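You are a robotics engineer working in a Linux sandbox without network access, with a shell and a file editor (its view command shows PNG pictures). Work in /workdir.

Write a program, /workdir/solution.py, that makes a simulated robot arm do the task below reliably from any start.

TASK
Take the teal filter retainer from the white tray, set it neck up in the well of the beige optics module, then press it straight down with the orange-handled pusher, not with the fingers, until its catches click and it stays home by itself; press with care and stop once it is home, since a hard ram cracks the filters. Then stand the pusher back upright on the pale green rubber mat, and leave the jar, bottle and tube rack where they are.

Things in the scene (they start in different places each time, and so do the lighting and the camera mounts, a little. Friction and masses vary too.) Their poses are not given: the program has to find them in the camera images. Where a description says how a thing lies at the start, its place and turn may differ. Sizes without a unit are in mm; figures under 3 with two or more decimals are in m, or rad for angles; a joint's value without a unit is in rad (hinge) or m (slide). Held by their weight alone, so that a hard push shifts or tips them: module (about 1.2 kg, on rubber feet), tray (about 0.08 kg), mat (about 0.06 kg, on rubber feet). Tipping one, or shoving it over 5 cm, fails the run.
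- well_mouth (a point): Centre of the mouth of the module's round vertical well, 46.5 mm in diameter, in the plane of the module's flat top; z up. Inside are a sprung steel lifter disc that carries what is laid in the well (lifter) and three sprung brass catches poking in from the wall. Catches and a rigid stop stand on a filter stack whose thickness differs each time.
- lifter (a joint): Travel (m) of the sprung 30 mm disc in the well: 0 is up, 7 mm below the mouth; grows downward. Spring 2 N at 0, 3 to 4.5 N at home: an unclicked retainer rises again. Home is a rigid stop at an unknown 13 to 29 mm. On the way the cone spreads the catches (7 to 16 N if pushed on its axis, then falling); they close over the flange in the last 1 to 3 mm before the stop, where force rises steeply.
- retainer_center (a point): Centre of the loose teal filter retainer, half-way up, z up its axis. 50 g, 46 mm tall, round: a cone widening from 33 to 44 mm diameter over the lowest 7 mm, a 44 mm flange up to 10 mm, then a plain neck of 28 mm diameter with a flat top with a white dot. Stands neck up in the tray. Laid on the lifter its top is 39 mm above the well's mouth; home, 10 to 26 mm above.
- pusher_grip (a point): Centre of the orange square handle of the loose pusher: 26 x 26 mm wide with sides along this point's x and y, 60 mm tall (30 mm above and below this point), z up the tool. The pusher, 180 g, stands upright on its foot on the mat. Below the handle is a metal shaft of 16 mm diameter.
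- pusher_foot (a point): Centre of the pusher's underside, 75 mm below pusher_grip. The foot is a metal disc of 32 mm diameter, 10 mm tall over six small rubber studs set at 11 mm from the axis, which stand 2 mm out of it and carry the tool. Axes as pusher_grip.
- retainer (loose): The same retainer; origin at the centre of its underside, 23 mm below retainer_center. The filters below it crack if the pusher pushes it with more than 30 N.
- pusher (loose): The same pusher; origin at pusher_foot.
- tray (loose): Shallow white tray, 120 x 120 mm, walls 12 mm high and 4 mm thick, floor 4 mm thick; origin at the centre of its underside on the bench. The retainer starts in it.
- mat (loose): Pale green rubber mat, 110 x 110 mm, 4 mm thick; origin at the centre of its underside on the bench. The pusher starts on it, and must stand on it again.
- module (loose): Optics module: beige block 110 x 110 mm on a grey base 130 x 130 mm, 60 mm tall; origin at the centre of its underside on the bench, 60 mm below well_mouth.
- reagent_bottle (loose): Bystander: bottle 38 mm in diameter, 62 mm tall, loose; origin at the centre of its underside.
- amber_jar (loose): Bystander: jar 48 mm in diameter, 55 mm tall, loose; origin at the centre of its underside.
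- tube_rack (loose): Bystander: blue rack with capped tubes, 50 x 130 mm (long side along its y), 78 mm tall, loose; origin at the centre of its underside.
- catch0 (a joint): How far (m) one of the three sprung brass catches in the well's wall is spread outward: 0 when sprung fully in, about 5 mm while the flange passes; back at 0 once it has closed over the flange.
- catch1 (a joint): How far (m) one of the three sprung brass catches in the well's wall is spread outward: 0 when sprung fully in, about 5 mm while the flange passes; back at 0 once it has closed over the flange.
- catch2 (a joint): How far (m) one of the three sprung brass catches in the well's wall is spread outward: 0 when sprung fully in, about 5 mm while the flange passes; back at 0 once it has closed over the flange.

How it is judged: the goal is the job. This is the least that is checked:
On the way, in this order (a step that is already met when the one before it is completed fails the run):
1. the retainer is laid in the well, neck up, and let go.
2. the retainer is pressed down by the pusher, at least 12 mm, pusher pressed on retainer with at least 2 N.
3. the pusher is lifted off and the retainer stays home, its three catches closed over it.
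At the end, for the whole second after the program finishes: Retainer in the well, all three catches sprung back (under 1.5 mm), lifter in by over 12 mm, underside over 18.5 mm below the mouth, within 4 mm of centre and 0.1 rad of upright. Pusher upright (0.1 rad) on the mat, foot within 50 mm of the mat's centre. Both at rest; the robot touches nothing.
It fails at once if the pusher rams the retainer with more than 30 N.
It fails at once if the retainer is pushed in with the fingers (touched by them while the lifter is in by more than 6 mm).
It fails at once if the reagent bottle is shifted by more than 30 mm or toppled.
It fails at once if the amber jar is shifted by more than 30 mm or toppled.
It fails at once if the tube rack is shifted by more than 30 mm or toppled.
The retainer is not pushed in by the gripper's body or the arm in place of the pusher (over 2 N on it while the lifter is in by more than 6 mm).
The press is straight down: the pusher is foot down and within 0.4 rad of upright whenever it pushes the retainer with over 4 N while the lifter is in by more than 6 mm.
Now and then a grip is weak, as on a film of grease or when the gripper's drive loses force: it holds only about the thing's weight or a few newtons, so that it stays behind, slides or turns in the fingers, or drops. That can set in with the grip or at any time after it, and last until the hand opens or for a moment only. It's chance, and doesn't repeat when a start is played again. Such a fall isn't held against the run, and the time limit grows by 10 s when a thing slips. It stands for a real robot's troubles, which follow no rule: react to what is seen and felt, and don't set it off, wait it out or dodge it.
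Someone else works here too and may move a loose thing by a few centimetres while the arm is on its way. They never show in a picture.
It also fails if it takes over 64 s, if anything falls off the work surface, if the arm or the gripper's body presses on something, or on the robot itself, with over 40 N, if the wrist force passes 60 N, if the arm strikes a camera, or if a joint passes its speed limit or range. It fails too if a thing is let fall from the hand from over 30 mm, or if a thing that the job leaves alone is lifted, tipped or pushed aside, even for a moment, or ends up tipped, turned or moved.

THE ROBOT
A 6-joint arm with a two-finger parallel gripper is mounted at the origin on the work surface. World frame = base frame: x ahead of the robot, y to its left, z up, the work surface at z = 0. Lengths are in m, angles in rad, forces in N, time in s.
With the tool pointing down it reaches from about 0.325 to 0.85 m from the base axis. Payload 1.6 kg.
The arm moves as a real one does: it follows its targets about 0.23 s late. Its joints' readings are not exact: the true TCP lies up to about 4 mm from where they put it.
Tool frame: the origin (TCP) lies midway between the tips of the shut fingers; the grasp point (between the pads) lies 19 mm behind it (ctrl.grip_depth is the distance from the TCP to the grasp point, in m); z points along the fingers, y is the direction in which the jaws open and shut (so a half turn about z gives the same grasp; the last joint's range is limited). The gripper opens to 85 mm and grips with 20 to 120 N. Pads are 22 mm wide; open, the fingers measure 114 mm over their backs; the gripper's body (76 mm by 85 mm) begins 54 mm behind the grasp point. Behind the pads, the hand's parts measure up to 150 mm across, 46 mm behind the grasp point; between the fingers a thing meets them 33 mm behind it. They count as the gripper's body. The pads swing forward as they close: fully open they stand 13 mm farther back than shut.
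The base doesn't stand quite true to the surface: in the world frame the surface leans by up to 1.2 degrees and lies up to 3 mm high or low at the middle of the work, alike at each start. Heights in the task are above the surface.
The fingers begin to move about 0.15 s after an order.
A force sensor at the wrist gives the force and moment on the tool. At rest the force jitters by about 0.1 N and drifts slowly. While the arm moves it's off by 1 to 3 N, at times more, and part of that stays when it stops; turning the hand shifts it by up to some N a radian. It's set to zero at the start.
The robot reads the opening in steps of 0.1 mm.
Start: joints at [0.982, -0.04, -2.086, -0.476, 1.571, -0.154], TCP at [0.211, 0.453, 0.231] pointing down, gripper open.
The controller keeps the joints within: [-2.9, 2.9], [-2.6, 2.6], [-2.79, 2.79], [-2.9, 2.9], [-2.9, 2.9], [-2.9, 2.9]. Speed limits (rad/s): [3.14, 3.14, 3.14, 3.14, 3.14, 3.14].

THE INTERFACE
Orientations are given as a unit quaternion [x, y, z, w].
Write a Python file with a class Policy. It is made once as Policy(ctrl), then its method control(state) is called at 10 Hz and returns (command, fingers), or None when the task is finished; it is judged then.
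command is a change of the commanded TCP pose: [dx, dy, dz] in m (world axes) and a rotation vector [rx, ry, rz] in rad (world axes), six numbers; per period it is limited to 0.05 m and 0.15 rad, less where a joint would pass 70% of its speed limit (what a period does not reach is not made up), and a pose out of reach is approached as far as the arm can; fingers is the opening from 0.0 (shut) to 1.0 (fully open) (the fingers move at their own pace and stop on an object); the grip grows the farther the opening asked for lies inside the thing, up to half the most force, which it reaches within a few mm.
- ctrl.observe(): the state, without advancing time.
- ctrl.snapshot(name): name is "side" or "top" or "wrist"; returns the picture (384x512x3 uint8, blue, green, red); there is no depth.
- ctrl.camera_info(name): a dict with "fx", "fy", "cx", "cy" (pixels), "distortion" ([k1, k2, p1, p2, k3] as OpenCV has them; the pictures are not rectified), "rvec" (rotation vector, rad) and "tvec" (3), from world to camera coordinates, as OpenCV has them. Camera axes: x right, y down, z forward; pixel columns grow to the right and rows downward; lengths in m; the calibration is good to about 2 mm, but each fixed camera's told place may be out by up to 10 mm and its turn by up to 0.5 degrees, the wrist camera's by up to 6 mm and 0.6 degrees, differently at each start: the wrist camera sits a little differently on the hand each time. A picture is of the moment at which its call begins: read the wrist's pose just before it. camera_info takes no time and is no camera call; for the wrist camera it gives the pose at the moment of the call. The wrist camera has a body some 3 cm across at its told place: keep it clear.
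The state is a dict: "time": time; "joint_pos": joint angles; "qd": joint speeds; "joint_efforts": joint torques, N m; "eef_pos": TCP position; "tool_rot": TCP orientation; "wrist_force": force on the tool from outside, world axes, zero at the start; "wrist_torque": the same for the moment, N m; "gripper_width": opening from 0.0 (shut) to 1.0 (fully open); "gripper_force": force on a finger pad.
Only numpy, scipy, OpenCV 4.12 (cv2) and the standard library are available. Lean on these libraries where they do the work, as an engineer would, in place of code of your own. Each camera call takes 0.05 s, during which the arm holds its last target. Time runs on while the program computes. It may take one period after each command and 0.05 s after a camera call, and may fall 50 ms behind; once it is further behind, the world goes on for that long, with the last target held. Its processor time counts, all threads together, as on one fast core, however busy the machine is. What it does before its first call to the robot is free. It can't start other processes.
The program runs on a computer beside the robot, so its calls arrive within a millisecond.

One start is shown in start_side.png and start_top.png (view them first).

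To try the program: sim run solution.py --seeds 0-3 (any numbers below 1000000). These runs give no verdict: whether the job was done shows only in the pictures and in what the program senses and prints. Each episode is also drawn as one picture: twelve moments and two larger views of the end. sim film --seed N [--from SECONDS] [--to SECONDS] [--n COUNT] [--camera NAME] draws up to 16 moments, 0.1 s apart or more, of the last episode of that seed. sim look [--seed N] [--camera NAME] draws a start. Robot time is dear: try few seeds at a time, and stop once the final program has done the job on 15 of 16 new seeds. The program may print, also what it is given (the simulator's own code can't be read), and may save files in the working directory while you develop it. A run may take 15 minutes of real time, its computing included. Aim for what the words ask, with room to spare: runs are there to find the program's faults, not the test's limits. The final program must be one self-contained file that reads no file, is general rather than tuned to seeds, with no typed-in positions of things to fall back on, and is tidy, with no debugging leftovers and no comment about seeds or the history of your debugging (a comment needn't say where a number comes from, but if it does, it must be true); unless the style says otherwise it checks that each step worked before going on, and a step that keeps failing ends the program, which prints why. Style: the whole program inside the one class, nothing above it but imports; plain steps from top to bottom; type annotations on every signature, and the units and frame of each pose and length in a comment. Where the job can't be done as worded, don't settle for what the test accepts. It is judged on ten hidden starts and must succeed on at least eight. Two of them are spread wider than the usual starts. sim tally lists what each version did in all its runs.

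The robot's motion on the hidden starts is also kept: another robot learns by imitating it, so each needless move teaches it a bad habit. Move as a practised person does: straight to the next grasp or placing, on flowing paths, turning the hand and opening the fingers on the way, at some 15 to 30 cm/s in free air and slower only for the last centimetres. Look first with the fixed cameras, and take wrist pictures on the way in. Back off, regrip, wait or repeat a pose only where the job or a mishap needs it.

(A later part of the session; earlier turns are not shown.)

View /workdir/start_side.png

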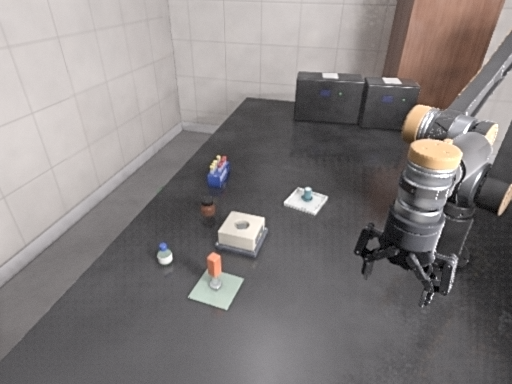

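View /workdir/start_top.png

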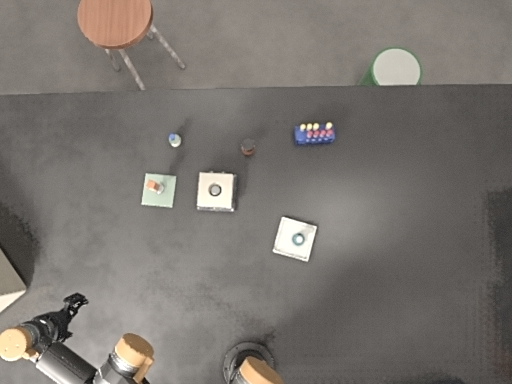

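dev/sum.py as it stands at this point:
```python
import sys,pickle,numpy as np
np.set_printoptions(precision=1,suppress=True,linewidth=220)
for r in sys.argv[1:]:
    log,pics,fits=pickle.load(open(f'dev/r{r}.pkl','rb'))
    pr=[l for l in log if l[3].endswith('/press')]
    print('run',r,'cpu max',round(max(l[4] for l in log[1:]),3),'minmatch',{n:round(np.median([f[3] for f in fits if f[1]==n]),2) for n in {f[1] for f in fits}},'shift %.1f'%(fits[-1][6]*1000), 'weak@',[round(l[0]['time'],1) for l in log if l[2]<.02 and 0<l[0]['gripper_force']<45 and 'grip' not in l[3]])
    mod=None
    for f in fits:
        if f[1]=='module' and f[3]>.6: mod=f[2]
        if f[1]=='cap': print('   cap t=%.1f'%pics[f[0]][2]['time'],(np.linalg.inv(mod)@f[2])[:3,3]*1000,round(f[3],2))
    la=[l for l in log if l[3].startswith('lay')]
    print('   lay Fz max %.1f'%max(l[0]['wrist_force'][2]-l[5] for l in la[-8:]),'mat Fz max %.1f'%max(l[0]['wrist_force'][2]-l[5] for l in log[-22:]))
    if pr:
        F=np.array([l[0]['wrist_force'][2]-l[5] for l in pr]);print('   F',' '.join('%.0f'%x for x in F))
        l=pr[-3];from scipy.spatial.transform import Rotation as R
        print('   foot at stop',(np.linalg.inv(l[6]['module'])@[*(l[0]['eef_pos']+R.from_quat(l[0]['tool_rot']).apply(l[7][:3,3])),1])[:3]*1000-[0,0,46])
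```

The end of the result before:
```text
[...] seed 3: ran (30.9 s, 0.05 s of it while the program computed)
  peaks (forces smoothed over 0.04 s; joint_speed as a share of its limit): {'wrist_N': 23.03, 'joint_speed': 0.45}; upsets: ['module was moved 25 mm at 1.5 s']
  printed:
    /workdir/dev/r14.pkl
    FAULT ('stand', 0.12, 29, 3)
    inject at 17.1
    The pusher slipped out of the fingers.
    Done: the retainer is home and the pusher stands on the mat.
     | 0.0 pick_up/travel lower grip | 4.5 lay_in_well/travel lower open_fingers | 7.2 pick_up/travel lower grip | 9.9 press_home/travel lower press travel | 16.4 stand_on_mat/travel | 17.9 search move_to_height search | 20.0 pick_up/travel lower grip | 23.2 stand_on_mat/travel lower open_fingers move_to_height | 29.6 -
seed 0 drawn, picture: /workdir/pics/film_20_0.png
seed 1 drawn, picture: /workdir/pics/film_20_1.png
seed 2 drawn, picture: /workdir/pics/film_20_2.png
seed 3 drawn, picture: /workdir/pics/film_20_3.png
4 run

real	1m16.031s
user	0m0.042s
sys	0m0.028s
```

View /workdir/pics/film_20_1.png

View /workdir/pics/film_20_2.png

View /workdir/pics/film_20_3.png

```bash
cd /workdir; python3 dev/an.py 13 l 11.4 13.2;python3 dev/an.py 13 f 11.4 23; python3 dev/an.py 12 f 5.5 18; python3 dev/an.py 14 f 17.5 30; python3 dev/sum.py 15
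```

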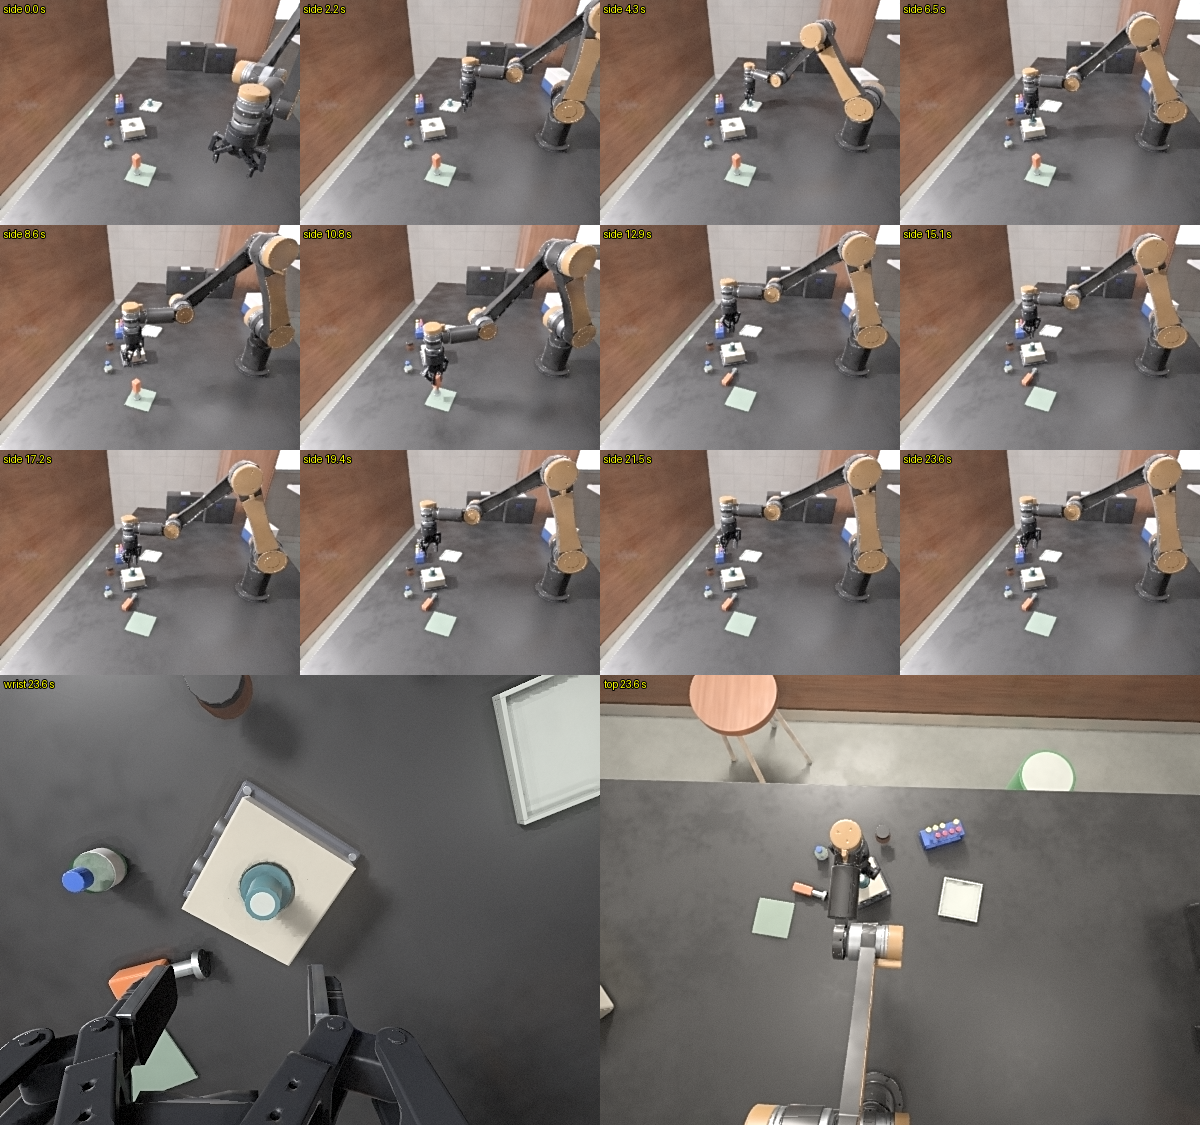

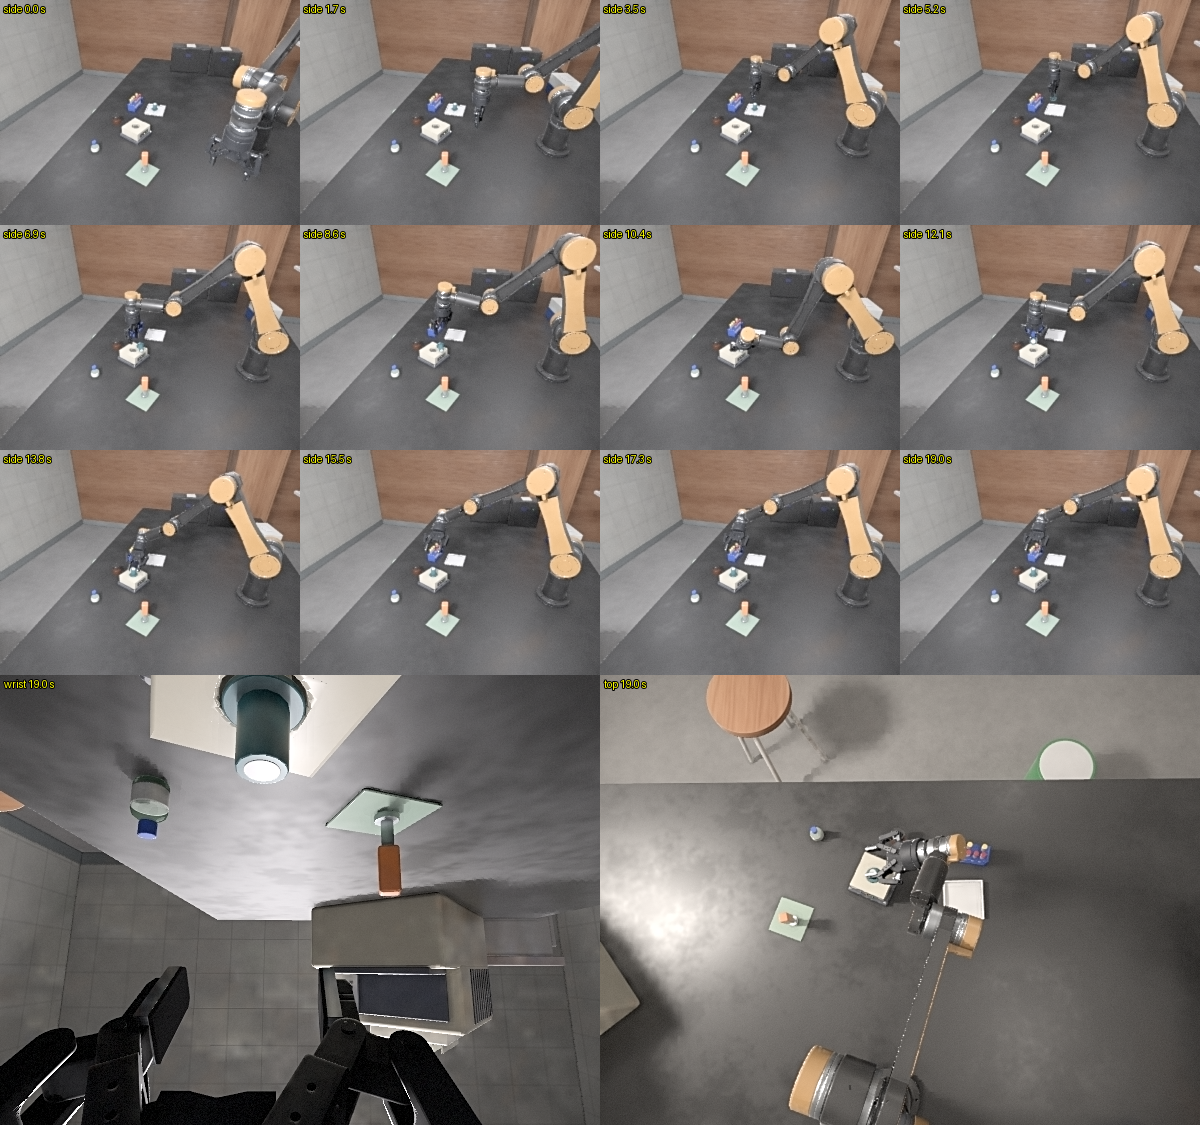

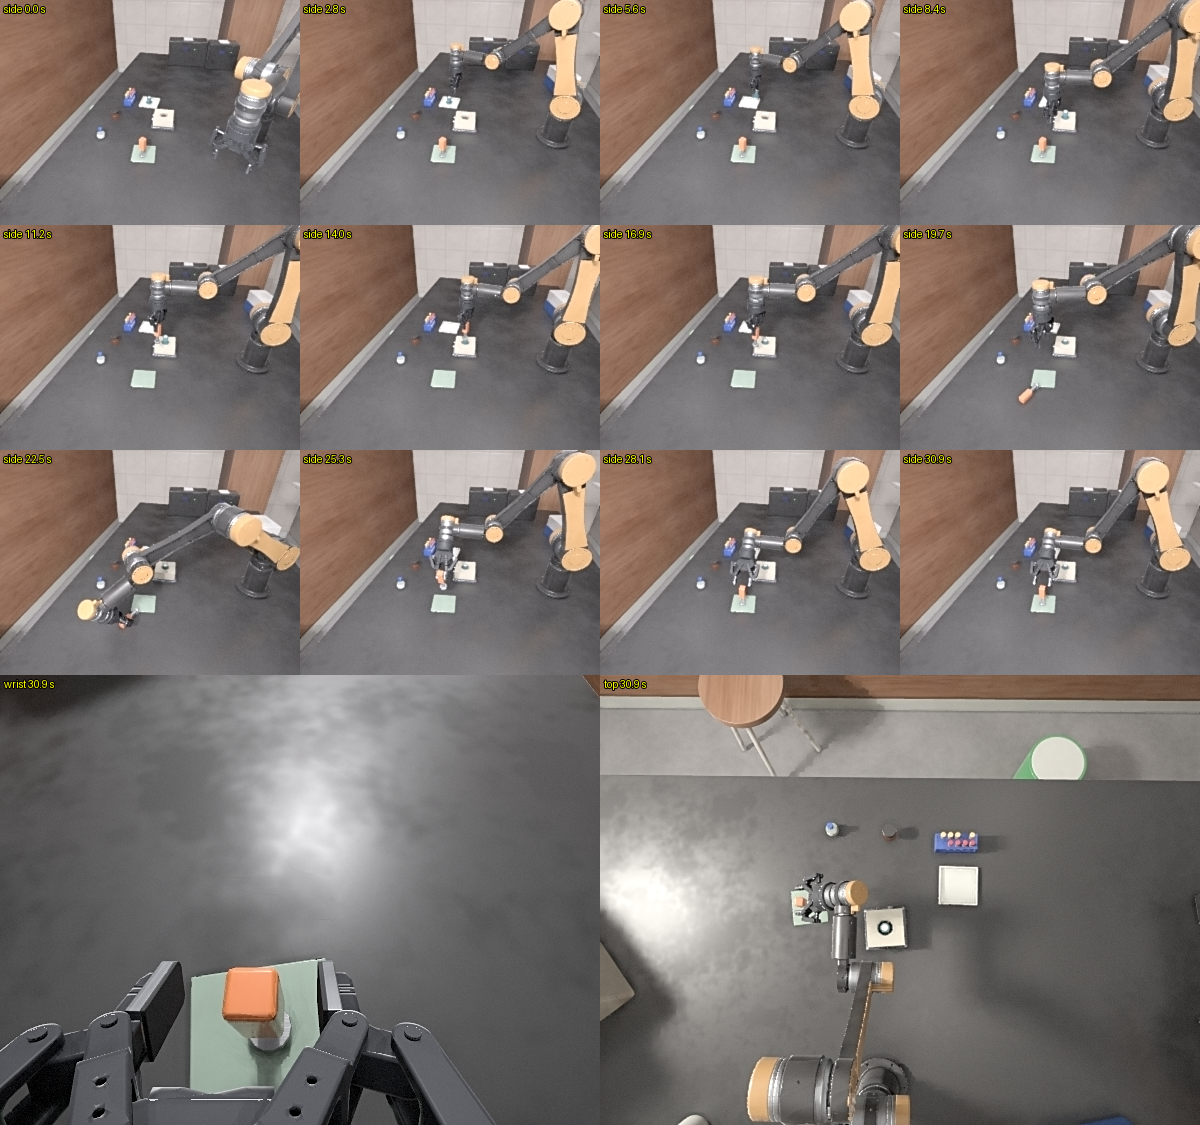

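```text
11.51 ss_home/travel [578.8 214.8 189.3] [ 29.  -89.2  -2.5] [-7.6  1.  -1.6] 25.2 61
11.61 ss_home/travel [587.1 190.6 189.2] [  34.8 -104.6   -4.1] [-8.7  2.3 -0.4] 25.2 60
11.76 ss_home/travel [600.1 149.  188. ] [ 28.8 -82.1  -3.9] [-7.5  1.3 -0.3] 25.2 61
11.86 ss_home/travel [609.4 125.  187.6] [ 25.2 -75.6  -4.1] [-8.4  2.   1.8] 28.8 0
12.01 ss_home/travel [622.2  88.5 186.8] [ 13.6 -42.6 -10. ] [-6.6  1.4  1.1] 29.0 0
12.11 ess_home/lower [627.9  71.  185.7] [  7.3 -23.1 -13.8] [-7.3  1.9 -0. ] 29.0 0
12.26 ess_home/lower [632.6  54.7 180.5] [ 2.6 -6.8 -9.8] [-7.7  1.9  0.9] 15.8 0
12.36 ess_home/lower [634.4  50.9 177.4] [ 0.8 -3.1 -6.8] [-7.7  1.7  0.6] 12.0 0
12.46 ess_home/press [635.6  49.6 175.4] [-0.4 -1.7 -6.3] [-8.   1.9  1.4] 12.0 0
12.56 ess_home/press [635.5  49.3 173.3] [-0.3 -1.4 -5.7] [-7.5  1.8  1. ] 12.0 0
12.66 ess_home/press [635.3  49.9 171.7] [-0.1 -2.1 -5.6] [-8.2  1.9  1.3] 12.0 0
12.76 ess_home/press [635.2  50.6 170.1] [ 0.  -2.8 -5.5] [-8.4  1.8  1.3] 12.0 0
12.86 ess_home/press [635.1  50.  168.5] [ 0.1 -2.2 -5.4] [-7.9  1.9  0.8] 12.0 0
12.96 ess_home/press [635.1  49.4 167. ] [ 0.1 -1.5 -5.3] [-7.5  2.   1.1] 12.0 0
13.06 ess_home/press [635.1  49.  165.4] [ 0.1 -1.1 -5.3] [-8.   1.8  0.9] 12.0 0
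13.16 ess_home/press [635.1  48.8 163.9] [ 0.1 -0.9 -5.3] [-8.3  1.6  0.9] 12.0 0
11.61 pusher   0.90 [586.6 192.5 120.4] [ 1.2 -0.8 56.7] hand [587.1 190.6 189.2] INHAND [-1.6 -1.2 68.8] [1.3 0.8]
11.61 module   1.00 [635.   50.3  -1.4] [ 0.1 -0.2 26.3] hand [587.1 190.6 189.2]
11.86 pusher   0.70 [609.4 125.8 117.4] [ 1.2 -1.  56.6] hand [609.4 125.  187.6] INHAND [-0.5 -0.6 70.2] [1.3 1. ]
11.86 module   1.00 [634.9  50.5  -0.5] [ 0.3 -0.5 26.2] hand [609.4 125.  187.6]
12.11 pusher   0.07 [630.   73.9 116.8] [ 1.9 -0.4 56.6] hand [627.9  71.  185.7] INHAND [-0.1 -3.7 68.9] [2.2 0.4]
12.11 pusher   0.11 [632.8  73.5 133.5] [ 0.5 -0.6 56.5] hand [627.9  71.  185.7] INHAND [ 2.6 -4.7 52.2] [0.8 0.7]
12.11 pusher   0.14 [627.6  78.8 116.9] [ 4.4 -0.6 56.5] hand [627.9  71.  185.7] INHAND [-4.7 -6.6 68.8] [4.7 0.7]
12.11 module   1.00 [634.5  50.6  -0.4] [ 0.6 -0.3 26.2] hand [627.9  71.  185.7]
16.76 pusher   0.41 [634.6  46.6  41.8] [ 0.5 -0.8 56.5] hand [635.   48.5 111.9] INHAND [ 0.5  1.7 70. ] [0.6 0.8]
16.76 pusher   0.23 [643.1  50.7  58.8] [ 1.1 -0.6 56.5] hand [635.   48.5 111.9] INHAND [ 5.6 -6.2 53.1] [1.2 0.7]
16.76 pusher   0.43 [632.9  46.   40. ] [ 4.  -0.6 56.5] hand [635.   48.5 111.9] INHAND [-0.6  3.1 71.9] [4.1 0.8]
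18.51 pusher   0.21 [640.   53.6  42.8] [ 0.1  0.1 70.1] hand [635.2  48.5 111.5]
18.56 pusher   0.14 [709.7 203.7  17.4] [ -9.7  89.4 146.4] hand [635.2  48.5 111.5]
18.71 pusher   0.12 [707.6 204.8  18.2] [-168.7   88.8  -23.6] hand [635.2  48.5 111.5]
19.76 pusher   0.00 [619.5 194.3   2.7] [ 0.  0. 60.] hand [634.8  48.5 198.4]
19.91 pusher   0.00 [619.5 194.4   2.7] [ 0.  0. 60.] hand [634.9  48.5 199.4]
19.96 pusher   0.85 [592.1 174.5  18.1] [-173.6   79.1 -101.2] hand [634.9  48.5 199.6]
20.11 pusher   0.00 [618.5 194.3   2.7] [ 0.  0. 70.] hand [635.   48.5 199.9]
20.16 pusher   0.88 [590.8 167.2  23.1] [-57.7  85.9  17. ] hand [635.   48.5 200. ]
20.31 pusher   0.00 [620.3 195.2   2.6] [ 0.  0. 60.] hand [635.   48.5 200.1]
20.36 pusher   0.85 [592.1 174.2  17.4] [-172.7   80.1 -100.3] hand [635.   48.5 200.1]
20.51 pusher   0.00 [618.5 194.3   2.7] [ 0.  0. 70.] hand [635.   48.5 200.1]
20.56 pusher   0.87 [590.6 167.3  23.2] [-59.4  85.7  15.2] hand [635.   48.5 200.1]
20.71 pusher   0.00 [620.3 195.3   2.6] [ 0.  0. 60.] hand [635.   48.5 200.2]
20.76 pusher   0.85 [592.3 174.4  17.4] [-173.1   79.4 -100.5] hand [635.   48.5 200.2]
20.91 pusher   0.00 [618.5 194.4   2.7] [ 0.  0. 70.] hand [635.   48.5 200.2]
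20.96 pusher   0.89 [590.9 166.8  23. ] [-64.4  85.6  10.2] hand [635.   48.5 200.2]
21.11 pusher   0.00 [620.5 194.9   2.6] [ 0.  0. 60.] hand [635.   48.5 200.2]
21.16 pusher   0.84 [592.1 174.3  18.1] [-173.7   79.7 -101.3] hand [635.   48.5 200.2]
21.31 pusher   0.00 [618.5 194.3   2.7] [ 0.  0. 70.] hand [635.   48.5 200.2]
21.36 pusher   0.88 [590.7 167.1  23.1] [-63.8  85.5  10.7] hand [635.   48.5 200.2]
21.51 pusher   0.00 [620.5 195.1   2.6] [ 0.  0. 60.] hand [635.   48.5 200.2]
21.56 pusher   0.85 [592.2 174.2  17.4] [-173.8   80.  -101.3] hand [635.   48.5 200.2]
21.71 pusher   0.00 [618.5 194.3   2.7] [ 0.  0. 70.] hand [635.   48.5 200.2]
21.76 pusher   0.88 [590.7 167.2  23.2] [-59.6  85.9  15. ] hand [635.   48.5 200.2]
21.91 pusher   0.00 [620.3 195.2   2.6] [ 0.  0. 60.] hand [635.   48.5 200.2]
21.96 pusher   0.85 [592.  174.4  17.4] [-173.4   79.6 -101.1] hand [635.   48.5 200.2]
22.11 pusher   0.00 [618.5 194.3   2.7] [ 0.  0. 70.] hand [635.   48.5 200.2]
22.16 pusher   0.88 [590.9 167.   23. ] [-61.7  85.6  12.9] hand [635.   48.5 200.2]
 5.66 retainer 0.78 [601.9 -81.2 100.9] [ 0.1 -0.5  0.3] hand [601.6 -81.3 123.8] INHAND [ 0.2 -0.3 22.8] [-0.4  0.5]
 5.66 module   1.00 [637.   53.7  -0.7] [-0.6 -0.6 66.5] hand [601.6 -81.3 123.8]
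 5.91 retainer 0.79 [617.2 -14.1  94.1] [0.3 0.1 0.3] hand [616.2 -13.5 118.2] INHAND [ 1.1  0.3 24.1] [0.2 0.4]
 5.91 module   0.96 [637.2  54.8  -0.8] [-0.7 -1.2 66.5] hand [616.2 -13.5 118.2]
 6.16 retainer 0.22 [632.7  32.9  87.5] [0.4 0.3 0.4] hand [630.7  36.3 112.5] INHAND [ 2.5  3.  25. ] [0.5 0.3]
 6.16 retainer 0.34 [638.3  41.5  69.4] [ 0.1 -0.4  0.4] hand [630.7  36.3 112.5] INHAND [ 6.3 -6.5 43.1] [-0.2  0.2]
 6.16 retainer 0.42 [663.   34.8 100.7] [-13.4 -50.9   7. ] hand [630.7  36.3 112.5] INHAND [32.  -4.3 11.9] [-45.2   0.2]
 6.16 module   0.98 [636.2  53.7  -0.4] [-0.3 -0.2 66.8] hand [630.7  36.3 112.5]
 6.31 retainer 0.53 [564.8  67.1  19.5] [178.5  71.  -33.7] hand [634.5  50.4 105.7]
 7.71 retainer 0.71 [603.5  29.7  80.3] [178.5  77.5 -65.3] hand [635.2  53.9 198.8]
 7.86 retainer 0.70 [603.5  29.7  80.1] [176.5  77.2 -67.2] hand [635.2  53.9 199.6]
 7.86 module   0.94 [636.1  53.1  -0.5] [-0.5 -0.1 66.8] hand [635.2  53.9 199.6]
 7.86 cap      0.35 [635.8  52.6  21.5] [-0.5 -0.1 66.8] hand [635.2  53.9 199.6]
 8.17 retainer 0.69 [603.1  29.8  79.2] [175.9  76.9 -67.6] hand [632.   52.9 199.9]
 8.42 retainer 0.70 [603.6  30.1  77.9] [173.6  78.9 -69.7] hand [608.  53. 188.]
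 8.67 retainer 0.66 [604.7  30.3  78.3] [167.8  78.7 -75. ] hand [595.6  54.6 172.6]
 8.92 retainer 0.62 [605.3  30.7  78. ] [165.1  77.2 -77.6] hand [593.9  54.8 155.2]
 9.17 retainer 0.79 [605.6  31.6  76.5] [155.7  82.6 -86.8] hand [593.7  54.7 143.7]
 9.42 retainer 0.77 [606.2  31.3  78. ] [-178.5   79.   -61. ] hand [593.5  56.2 122.5]
 9.67 retainer 0.82 [606.9  30.7  78.7] [-160.9   75.2  -42.9] hand [593.4  56.6  89.1]
10.68 retainer 0.76 [606.3  30.9  79.5] [-158.1   78.1  -41.2] hand [594.5  54.8  68.1]
10.93 retainer 0.75 [606.5  30.8  82.8] [-158.1   78.4  -41.1] hand [594.8  54.7  71.5] INHAND [27.6  0.6  8.6] [-49.9  -0.8]
10.93 module   0.99 [637.4  54.6  -2.6] [-0.6 -0.2 66.2] hand [594.8  54.7  71.5]
11.18 retainer 0.75 [607.1  30.7 110.5] [-158.3   78.   -41.3] hand [595.6  54.8  99.2] INHAND [27.7  0.9  8.6] [-50.1  -0.8]
11.18 module   0.98 [637.4  54.7  -2.5] [-0.5 -0.4 66.4] hand [595.6  54.8  99.2]
11.43 retainer 0.76 [622.9  32.6 122.1] [-137.5   82.1  -21.6] hand [611.2  57.7 113.6] INHAND [27.6  0.6  8.9] [-50.1  -0.8]
11.43 module   1.00 [637.6  55.2  -2.9] [ 0.1 -0.5 66.5] hand [611.2  57.7 113.6]
11.68 retainer 0.80 [643.4  33.2 116.3] [-51.6  80.3  61.3] hand [632.2  60.  114.4] INHAND [27.5  0.5  9.5] [-50.2  -0.8]
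11.68 module   0.95 [637.2  55.9  -2.6] [ 0.  -0.5 66.6] hand [632.2  60.  114.4]
11.93 retainer 0.78 [645.6  34.  107.5] [-24.7  67.9  84.6] hand [635.9  60.9 112.7] INHAND [27.4  0.6  9.6] [-50.1  -0.9]
11.93 module   0.97 [637.3  56.4  -1.7] [-0.2 -0.7 66.7] hand [635.9  60.9 112.7]
12.18 retainer 0.79 [643.8  35.6  99.3] [-16.5  55.   89.1] hand [635.7  61.  111.1] INHAND [27.5  0.4  9.5] [-50.3  -0.9]
12.18 module   1.00 [637.6  56.7  -1. ] [-0.3 -0.7 66.7] hand [635.7  61.  111.1]
12.43 retainer 0.78 [641.8  39.   95.2] [-11.7  41.5  90.2] hand [635.7  61.8 112.6] INHAND [27.8  0.7  8.9] [-50.3  -0.8]
12.43 module   0.99 [637.7  57.3  -0.3] [-0.1 -1.  66.8] hand [635.7  61.8 112.6]
12.68 retainer 0.73 [639.5  44.3  90.4] [-7.5 27.3 90. ] hand [635.6  62.1 113. ] INHAND [27.6  0.6  9.2] [-50.   -0.8]
12.68 module   0.98 [637.9  57.2   0.5] [ 0. -1. 67.] hand [635.6  62.1 113. ]
12.93 retainer 0.73 [637.5  50.9  86.3] [-3.9 14.1 88.8] hand [635.5  62.9 112.8] INHAND [27.5  0.5  9.4] [-50.2  -0.8]
12.93 module   0.92 [638.2  56.7   1.3] [-0. -1. 67.] hand [635.5  62.9 112.8]
13.18 retainer 0.71 [637.   53.5  72.1] [-1.1  4.3 87. ] hand [636.5  60.6 100.3] INHAND [27.6  0.5  9.4] [-50.2  -0.8]
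13.18 module   0.84 [638.6  55.2   1.5] [-0.3 -0.8 66.8] hand [636.5  60.6 100.3]
13.83 module   0.56 [638.8  54.3   1.4] [-0.4 -0.2 66. ] hand [638.1  61.2  85.7]
13.83 cap      0.45 [637.9  54.7  53.6] [-0.3 -0.8 66.8] hand [638.1  61.2  85.7]
13.88 retainer 0.44 [721.2 371.5  30.1] [175.1  85.1 -17.4] hand [638.1  61.1  85.6]
14.03 retainer 0.41 [724.7 458.8   6. ] [ 3.  -2.  -0.9] hand [638.1  60.9  85.5]
15.18 retainer 0.59 [637.3  45.5  60. ] [ 3.3 -0.5  0.3] hand [638.1  60.8 200.1]
15.33 retainer 0.61 [637.2  44.9  60.5] [ 3.2 -0.4 -0.6] hand [638.   60.8 201.3]
15.48 retainer 0.58 [637.3  45.9  59.9] [ 3.3 -0.5  1.6] hand [638.   60.8 201.8]
15.53 retainer 0.73 [641.6  75.5  66.8] [-1.4 -2.6 -0.6] hand [638.   60.8 201.8]
15.68 retainer 0.40 [555.6 290.9  22.1] [-178.4   80.1   61.8] hand [638.   60.8 202. ]
15.73 retainer 0.70 [674.5  44.6  30.7] [178.8  77.9 -26.3] hand [638.   60.8 202. ]
15.88 retainer 0.33 [544.1 305.5  19.4] [-178.7   76.9   78. ] hand [638.1  60.8 202. ]
15.93 retainer 0.41 [554.  329.4  29.4] [ 179.6   70.3 -121.2] hand [638.1  60.8 202.1]
16.08 retainer 0.33 [544.4 305.9  19.2] [-178.8   76.8   77.2] hand [638.1  60.8 202.1]
16.13 retainer 0.67 [657.3  33.3  86.5] [180.   81.2 -35.3] hand [638.1  60.8 202.1]
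16.28 retainer 0.33 [544.1 306.   19. ] [-174.3   77.3   82.7] hand [638.1  60.8 202.1]
16.33 retainer 0.42 [553.6 330.6  30.9] [ 179.7   70.1 -121. ] hand [638.1  60.8 202.1]
16.48 retainer 0.33 [544.3 305.6  19.2] [-173.4   77.2   83.4] hand [638.1  60.8 202.1]
16.53 retainer 0.73 [661.7  39.   87.6] [178.8  78.4 -25.4] hand [638.1  60.8 202.1]
16.68 retainer 0.34 [544.7 308.3  18.6] [-175.4   75.3   78.9] hand [638.1  60.8 202.1]
16.73 retainer 0.42 [552.6 331.3  31. ] [ 177.1   69.8 -126.4] hand [638.1  60.8 202.1]
16.88 retainer 0.34 [544.8 308.1  18.6] [179.2  75.8  73.3] hand [638.1  60.8 202.1]
16.93 retainer 0.70 [674.4  44.4  30.3] [178.5  77.8 -26.4] hand [638.1  60.8 202.1]
17.08 retainer 0.38 [555.8 292.9  21.7] [-176.6   79.3   63. ] hand [638.1  60.8 202.1]
17.13 retainer 0.41 [553.5 330.5  30.9] [ 179.8   70.1 -121.1] hand [638.1  60.8 202.1]
17.28 retainer 0.33 [544.3 305.8  19.3] [-178.4   76.7   77.8] hand [638.1  60.8 202.1]
17.33 retainer 0.72 [661.3  38.2  87.6] [178.6  78.6 -26.7] hand [638.1  60.8 202.1]
17.48 retainer 0.35 [545.5 306.   19.7] [-177.7   75.9   76.7] hand [638.1  60.8 202.1]
17.53 retainer 0.42 [552.8 331.   30.9] [ 177.1   69.4 -126.3] hand [638.1  60.8 202.1]
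17.70 pusher   0.03 [537.4 237.6  52.4] [ 0.9 -0.3 67.9] hand [537.3 236.8 121.4] INHAND [-0.4 -0.6 69.1] [1.1 0.2]
17.70 pusher   0.16 [539.3 243.   71.3] [ 0.8 -0.3 67.9] hand [537.3 236.8 121.4] INHAND [-0.6 -6.4 50.2] [1.  0.2]
17.70 pusher   0.27 [552.5 234.8  53.7] [-9.6 -0.3 67.9] hand [537.3 236.8 121.4] INHAND [14.6 -3.9 67.8] [-9.4  0.3]
17.70 mat      0.91 [535.  232.6  -0.2] [ 0.5 -0.5  7.8] hand [537.3 236.8 121.4]
17.85 pusher   0.44 [554.2 284.2  20.3] [ 139.2   82.1 -148.1] hand [536.9 236.7  98.5]
18.00 pusher   0.45 [541.6 287.   21. ] [100.2  85.  160.1] hand [536.1 235.6  83.6]
19.25 pusher   0.50 [554.4 295.7  15.7] [ 86.5  74.8 156.7] hand [535.4 232.6 197.2]
19.40 pusher   0.47 [554.2 295.7  15.8] [ 86.2  74.7 156.2] hand [535.5 232.5 198.2]
19.60 pusher   0.50 [554.6 295.7  15.9] [ 87.4  75.  157.7] hand [535.6 232.5 198.7]
19.65 pusher   0.89 [556.6 292.1  17.2] [-151.5   82.6  -89.6] hand [535.6 232.5 198.7]
19.80 pusher   0.45 [554.3 292.3  20.3] [-139.4   82.8  -70.5] hand [535.6 232.5 198.8]
20.00 pusher   0.46 [554.3 292.9  19.3] [-133.7   81.5  -64.6] hand [535.7 232.5 198.9]
20.05 pusher   0.91 [557.1 292.4  16.6] [-141.8   83.2  -79.2] hand [535.7 232.5 198.9]
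20.30 mat      1.00 [535.3 234.7  -0.2] [ 0.5 -0.3  8.1] hand [538.8 234.4 199.2]
20.30 pusher   0.61 [562.2 295.1  18.3] [-166.2   86.6  -93.3] hand [538.8 234.4 199.2]
20.55 mat      0.99 [535.5 234.6  -0.5] [ 0.4 -0.3  8. ] hand [554.  267.7 188.8]
20.55 pusher   0.70 [554.9 297.2  14. ] [ 112.3   86.8 -179. ] hand [554.  267.7 188.8]
20.80 mat      0.96 [535.8 234.7  -0.5] [ 0.4 -0.3  8. ] hand [572.  323.6 170.6]
20.80 pusher   0.65 [553.8 295.8  20.1] [106.3  76.5 175.5] hand [572.  323.6 170.6]
21.05 mat      0.96 [536.4 235.3   0.2] [ 0.6 -0.3  7.9] hand [578.  353.2 150.4]
21.05 pusher   0.90 [553.5 297.3  20. ] [ 139.7   84.7 -153.5] hand [578.  353.2 150.4]
21.30 mat      0.96 [536.9 236.2   0.7] [ 0.6 -0.3  7.8] hand [579.1 357.9 141.7]
21.30 pusher   0.90 [552.  296.7  17.6] [ 164.4   85.9 -128.9] hand [579.1 357.9 141.7]
21.55 mat      0.93 [537.  237.5   1.1] [ 0.4 -0.4  7.9] hand [580.4 357.5 140.5]
21.55 pusher   0.92 [550.6 295.8  15.5] [ 179.1   85.9 -114.3] hand [580.4 357.5 140.5]
21.80 mat      0.93 [537.  238.4   1.2] [ 0.4 -0.4  7.8] hand [580.1 356.5 133.2]
21.80 pusher   0.93 [550.  295.5  14.3] [-165.9   87.3  -99.9] hand [580.1 356.5 133.2]
22.05 mat      0.93 [537.3 239.9   1.4] [ 0.3 -0.4  7.9] hand [578.2 357.7  97.8]
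22.05 pusher   0.87 [550.5 295.6  14.7] [-179.5   88.8 -113.9] hand [578.2 357.7  97.8]
22.30 mat      0.89 [538.5 242.    1.4] [ 0.4 -0.5  8. ] hand [578.6 357.5  51.9]
22.30 pusher   0.84 [548.6 291.7  14.5] [ 164.7   87.2 -129.1] hand [578.6 357.5  51.9]
22.55 mat      0.75 [537.8 241.6   0.8] [ 0.1 -0.2  7. ] hand [577.3 355.7  20. ]
22.55 pusher   0.86 [549.9 292.   14.9] [ 167.9   88.8 -125.8] hand [577.3 355.7  20. ]
23.20 pusher   0.00 [548.9 293.3  13.4] [-84.6  87.6 -18.7] hand [576.8 353.8  10.3]
23.45 pusher   0.85 [548.1 291.3  16.4] [ 152.9   88.7 -140.5] hand [574.9 352.7  11.3] INHAND [-54.4   0.   39.5] [44.4 -0.2]
23.70 pusher   0.91 [549.1 292.   53.7] [ 151.1   88.8 -142.3] hand [575.7 353.1  48.6] INHAND [-54.3   0.   39.1] [44.5 -0.1]
23.70 mat      0.31 [558.8 226.2   0.8] [ 0.1 -0.  35.3] hand [575.7 353.1  48.6]
23.95 pusher   0.90 [545.2 277.4 105.6] [27.4 86.9 94.8] hand [571.1 338.8 105.2] INHAND [-54.4  -0.3  38.3] [45.   0.1]
23.95 mat      0.99 [536.7 239.3   1.2] [ 0.2 -0.3  7.8] hand [571.1 338.8 105.2]
24.20 pusher   0.92 [533.5 230.  138.3] [15.1 75.6 84.6] hand [557.3 291.7 151.1] INHAND [-55.1  -0.3  38.8] [45.1 -0.1]
24.20 mat      0.99 [535.5 237.4   0.4] [ 0.2 -0.3  7.9] hand [557.3 291.7 151.1]
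24.45 pusher   0.94 [524.4 199.7 140.6] [11.2 62.1 83.5] hand [544.4 257.5 168.1] INHAND [-55.   -0.2  38.4] [45.1 -0.1]
24.45 mat      0.99 [535.  236.7  -0.1] [ 0.1 -0.2  8. ] hand [544.4 257.5 168.1]
24.70 pusher   0.87 [524.8 200.9 127.3] [ 8.6 48.3 84.3] hand [539.9 251.2 168.4] INHAND [-54.6   0.   38.3] [45.  -0.1]
24.70 mat      1.00 [535.  236.2  -0.1] [-0.1 -0.1  8. ] hand [539.9 251.2 168.4]
24.95 pusher   0.85 [528.3 210.5 115.2] [ 6.4 34.2 85.7] hand [539. 250. 168.] INHAND [-54.5  -0.1  38.7] [44.9 -0. ]
24.95 mat      1.00 [535.  235.9  -0.3] [-0.  -0.   8.2] hand [539. 250. 168.]
25.20 pusher   0.96 [534.  223.2 106. ] [ 3.8 20.7 87.4] hand [539.5 249.9 166.8] INHAND [-54.7   0.3  38.1] [45.1 -0.1]
25.20 mat      0.98 [535.3 235.4  -0.3] [0.  0.  8.4] hand [539.5 249.9 166.8]
25.45 pusher   0.96 [539.  234.6  74.2] [ 1.5  8.7 89.2] hand [541.  248.2 139.8] INHAND [-54.8   0.1  38.6] [45.1 -0.2]
25.70 pusher   0.92 [540.4 239.6  32. ] [ 0.4  3.3 89.9] hand [541.2 246.8  98.7] INHAND [-54.5  -0.1  39.1] [44.8 -0.1]
29.55 pusher   0.87 [539.  242.1   3.6] [-0.2 -0.9 91.7] hand [539.1 247.3 115.7]
run 15 cpu max 0.06 minmatch {'retainer': np.float64(0.89), 'mat': np.float64(0.94), 'pusher': np.float64(0.84), 'module': np.float64(0.98), 'cap': np.float64(1.0)} shift -1.4 weak@ [12.6, 12.7, 12.8, 12.8, 12.9, 13.1, 13.2, 13.2, 13.3, 13.4, 13.6, 13.7, 13.8, 13.8, 13.9, 14.1, 14.2, 14.2, 14.3, 14.4, 14.6, 14.7, 14.8, 14.8, 14.9, 15.1, 15.2, 15.2, 15.3, 15.4, 15.6, 15.7, 15.8, 15.8, 15.9, 16.1, 16.1, 16.2, 16.4, 16.4, 16.6, 16.6, 16.8, 16.9, 16.9, 17.1, 17.1, 17.2, 17.4, 17.4, 17.6, 17.6, 17.8, 17.9, 17.9, 18.1, 18.1, 18.2, 18.4, 18.4, 18.6, 18.9, 18.9, 19.1, 19.1, 19.2, 19.4, 19.9, 19.9, 20.1, 20.1, 20.2, 20.4, 20.4, 20.6]
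   cap t=6.8 [-0.4  0.5 50.4] 1.0
   cap t=22.4 [-1.1  0.6 26.7] 1.0
   lay Fz max 0.7 mat Fz max 2.3
   F -0 0 -0 1 3 3 4 5 6 6 7 7 7 7 7 7 7 7 7 7 7 7 7 7 7 7 7 7 7 7 7 7 7 7 7 7 7 7 7 7 7 7 7 7 7 7 7 7 7 7 7 7 6 6 7 6 7 7 6 6 6 8 9 9 9 10 10 11 11 7 -0 -0 -0 0 0 1 2 5 8 11 13 15 15
   foot at stop [-0.6 -1.7  0.9]
```

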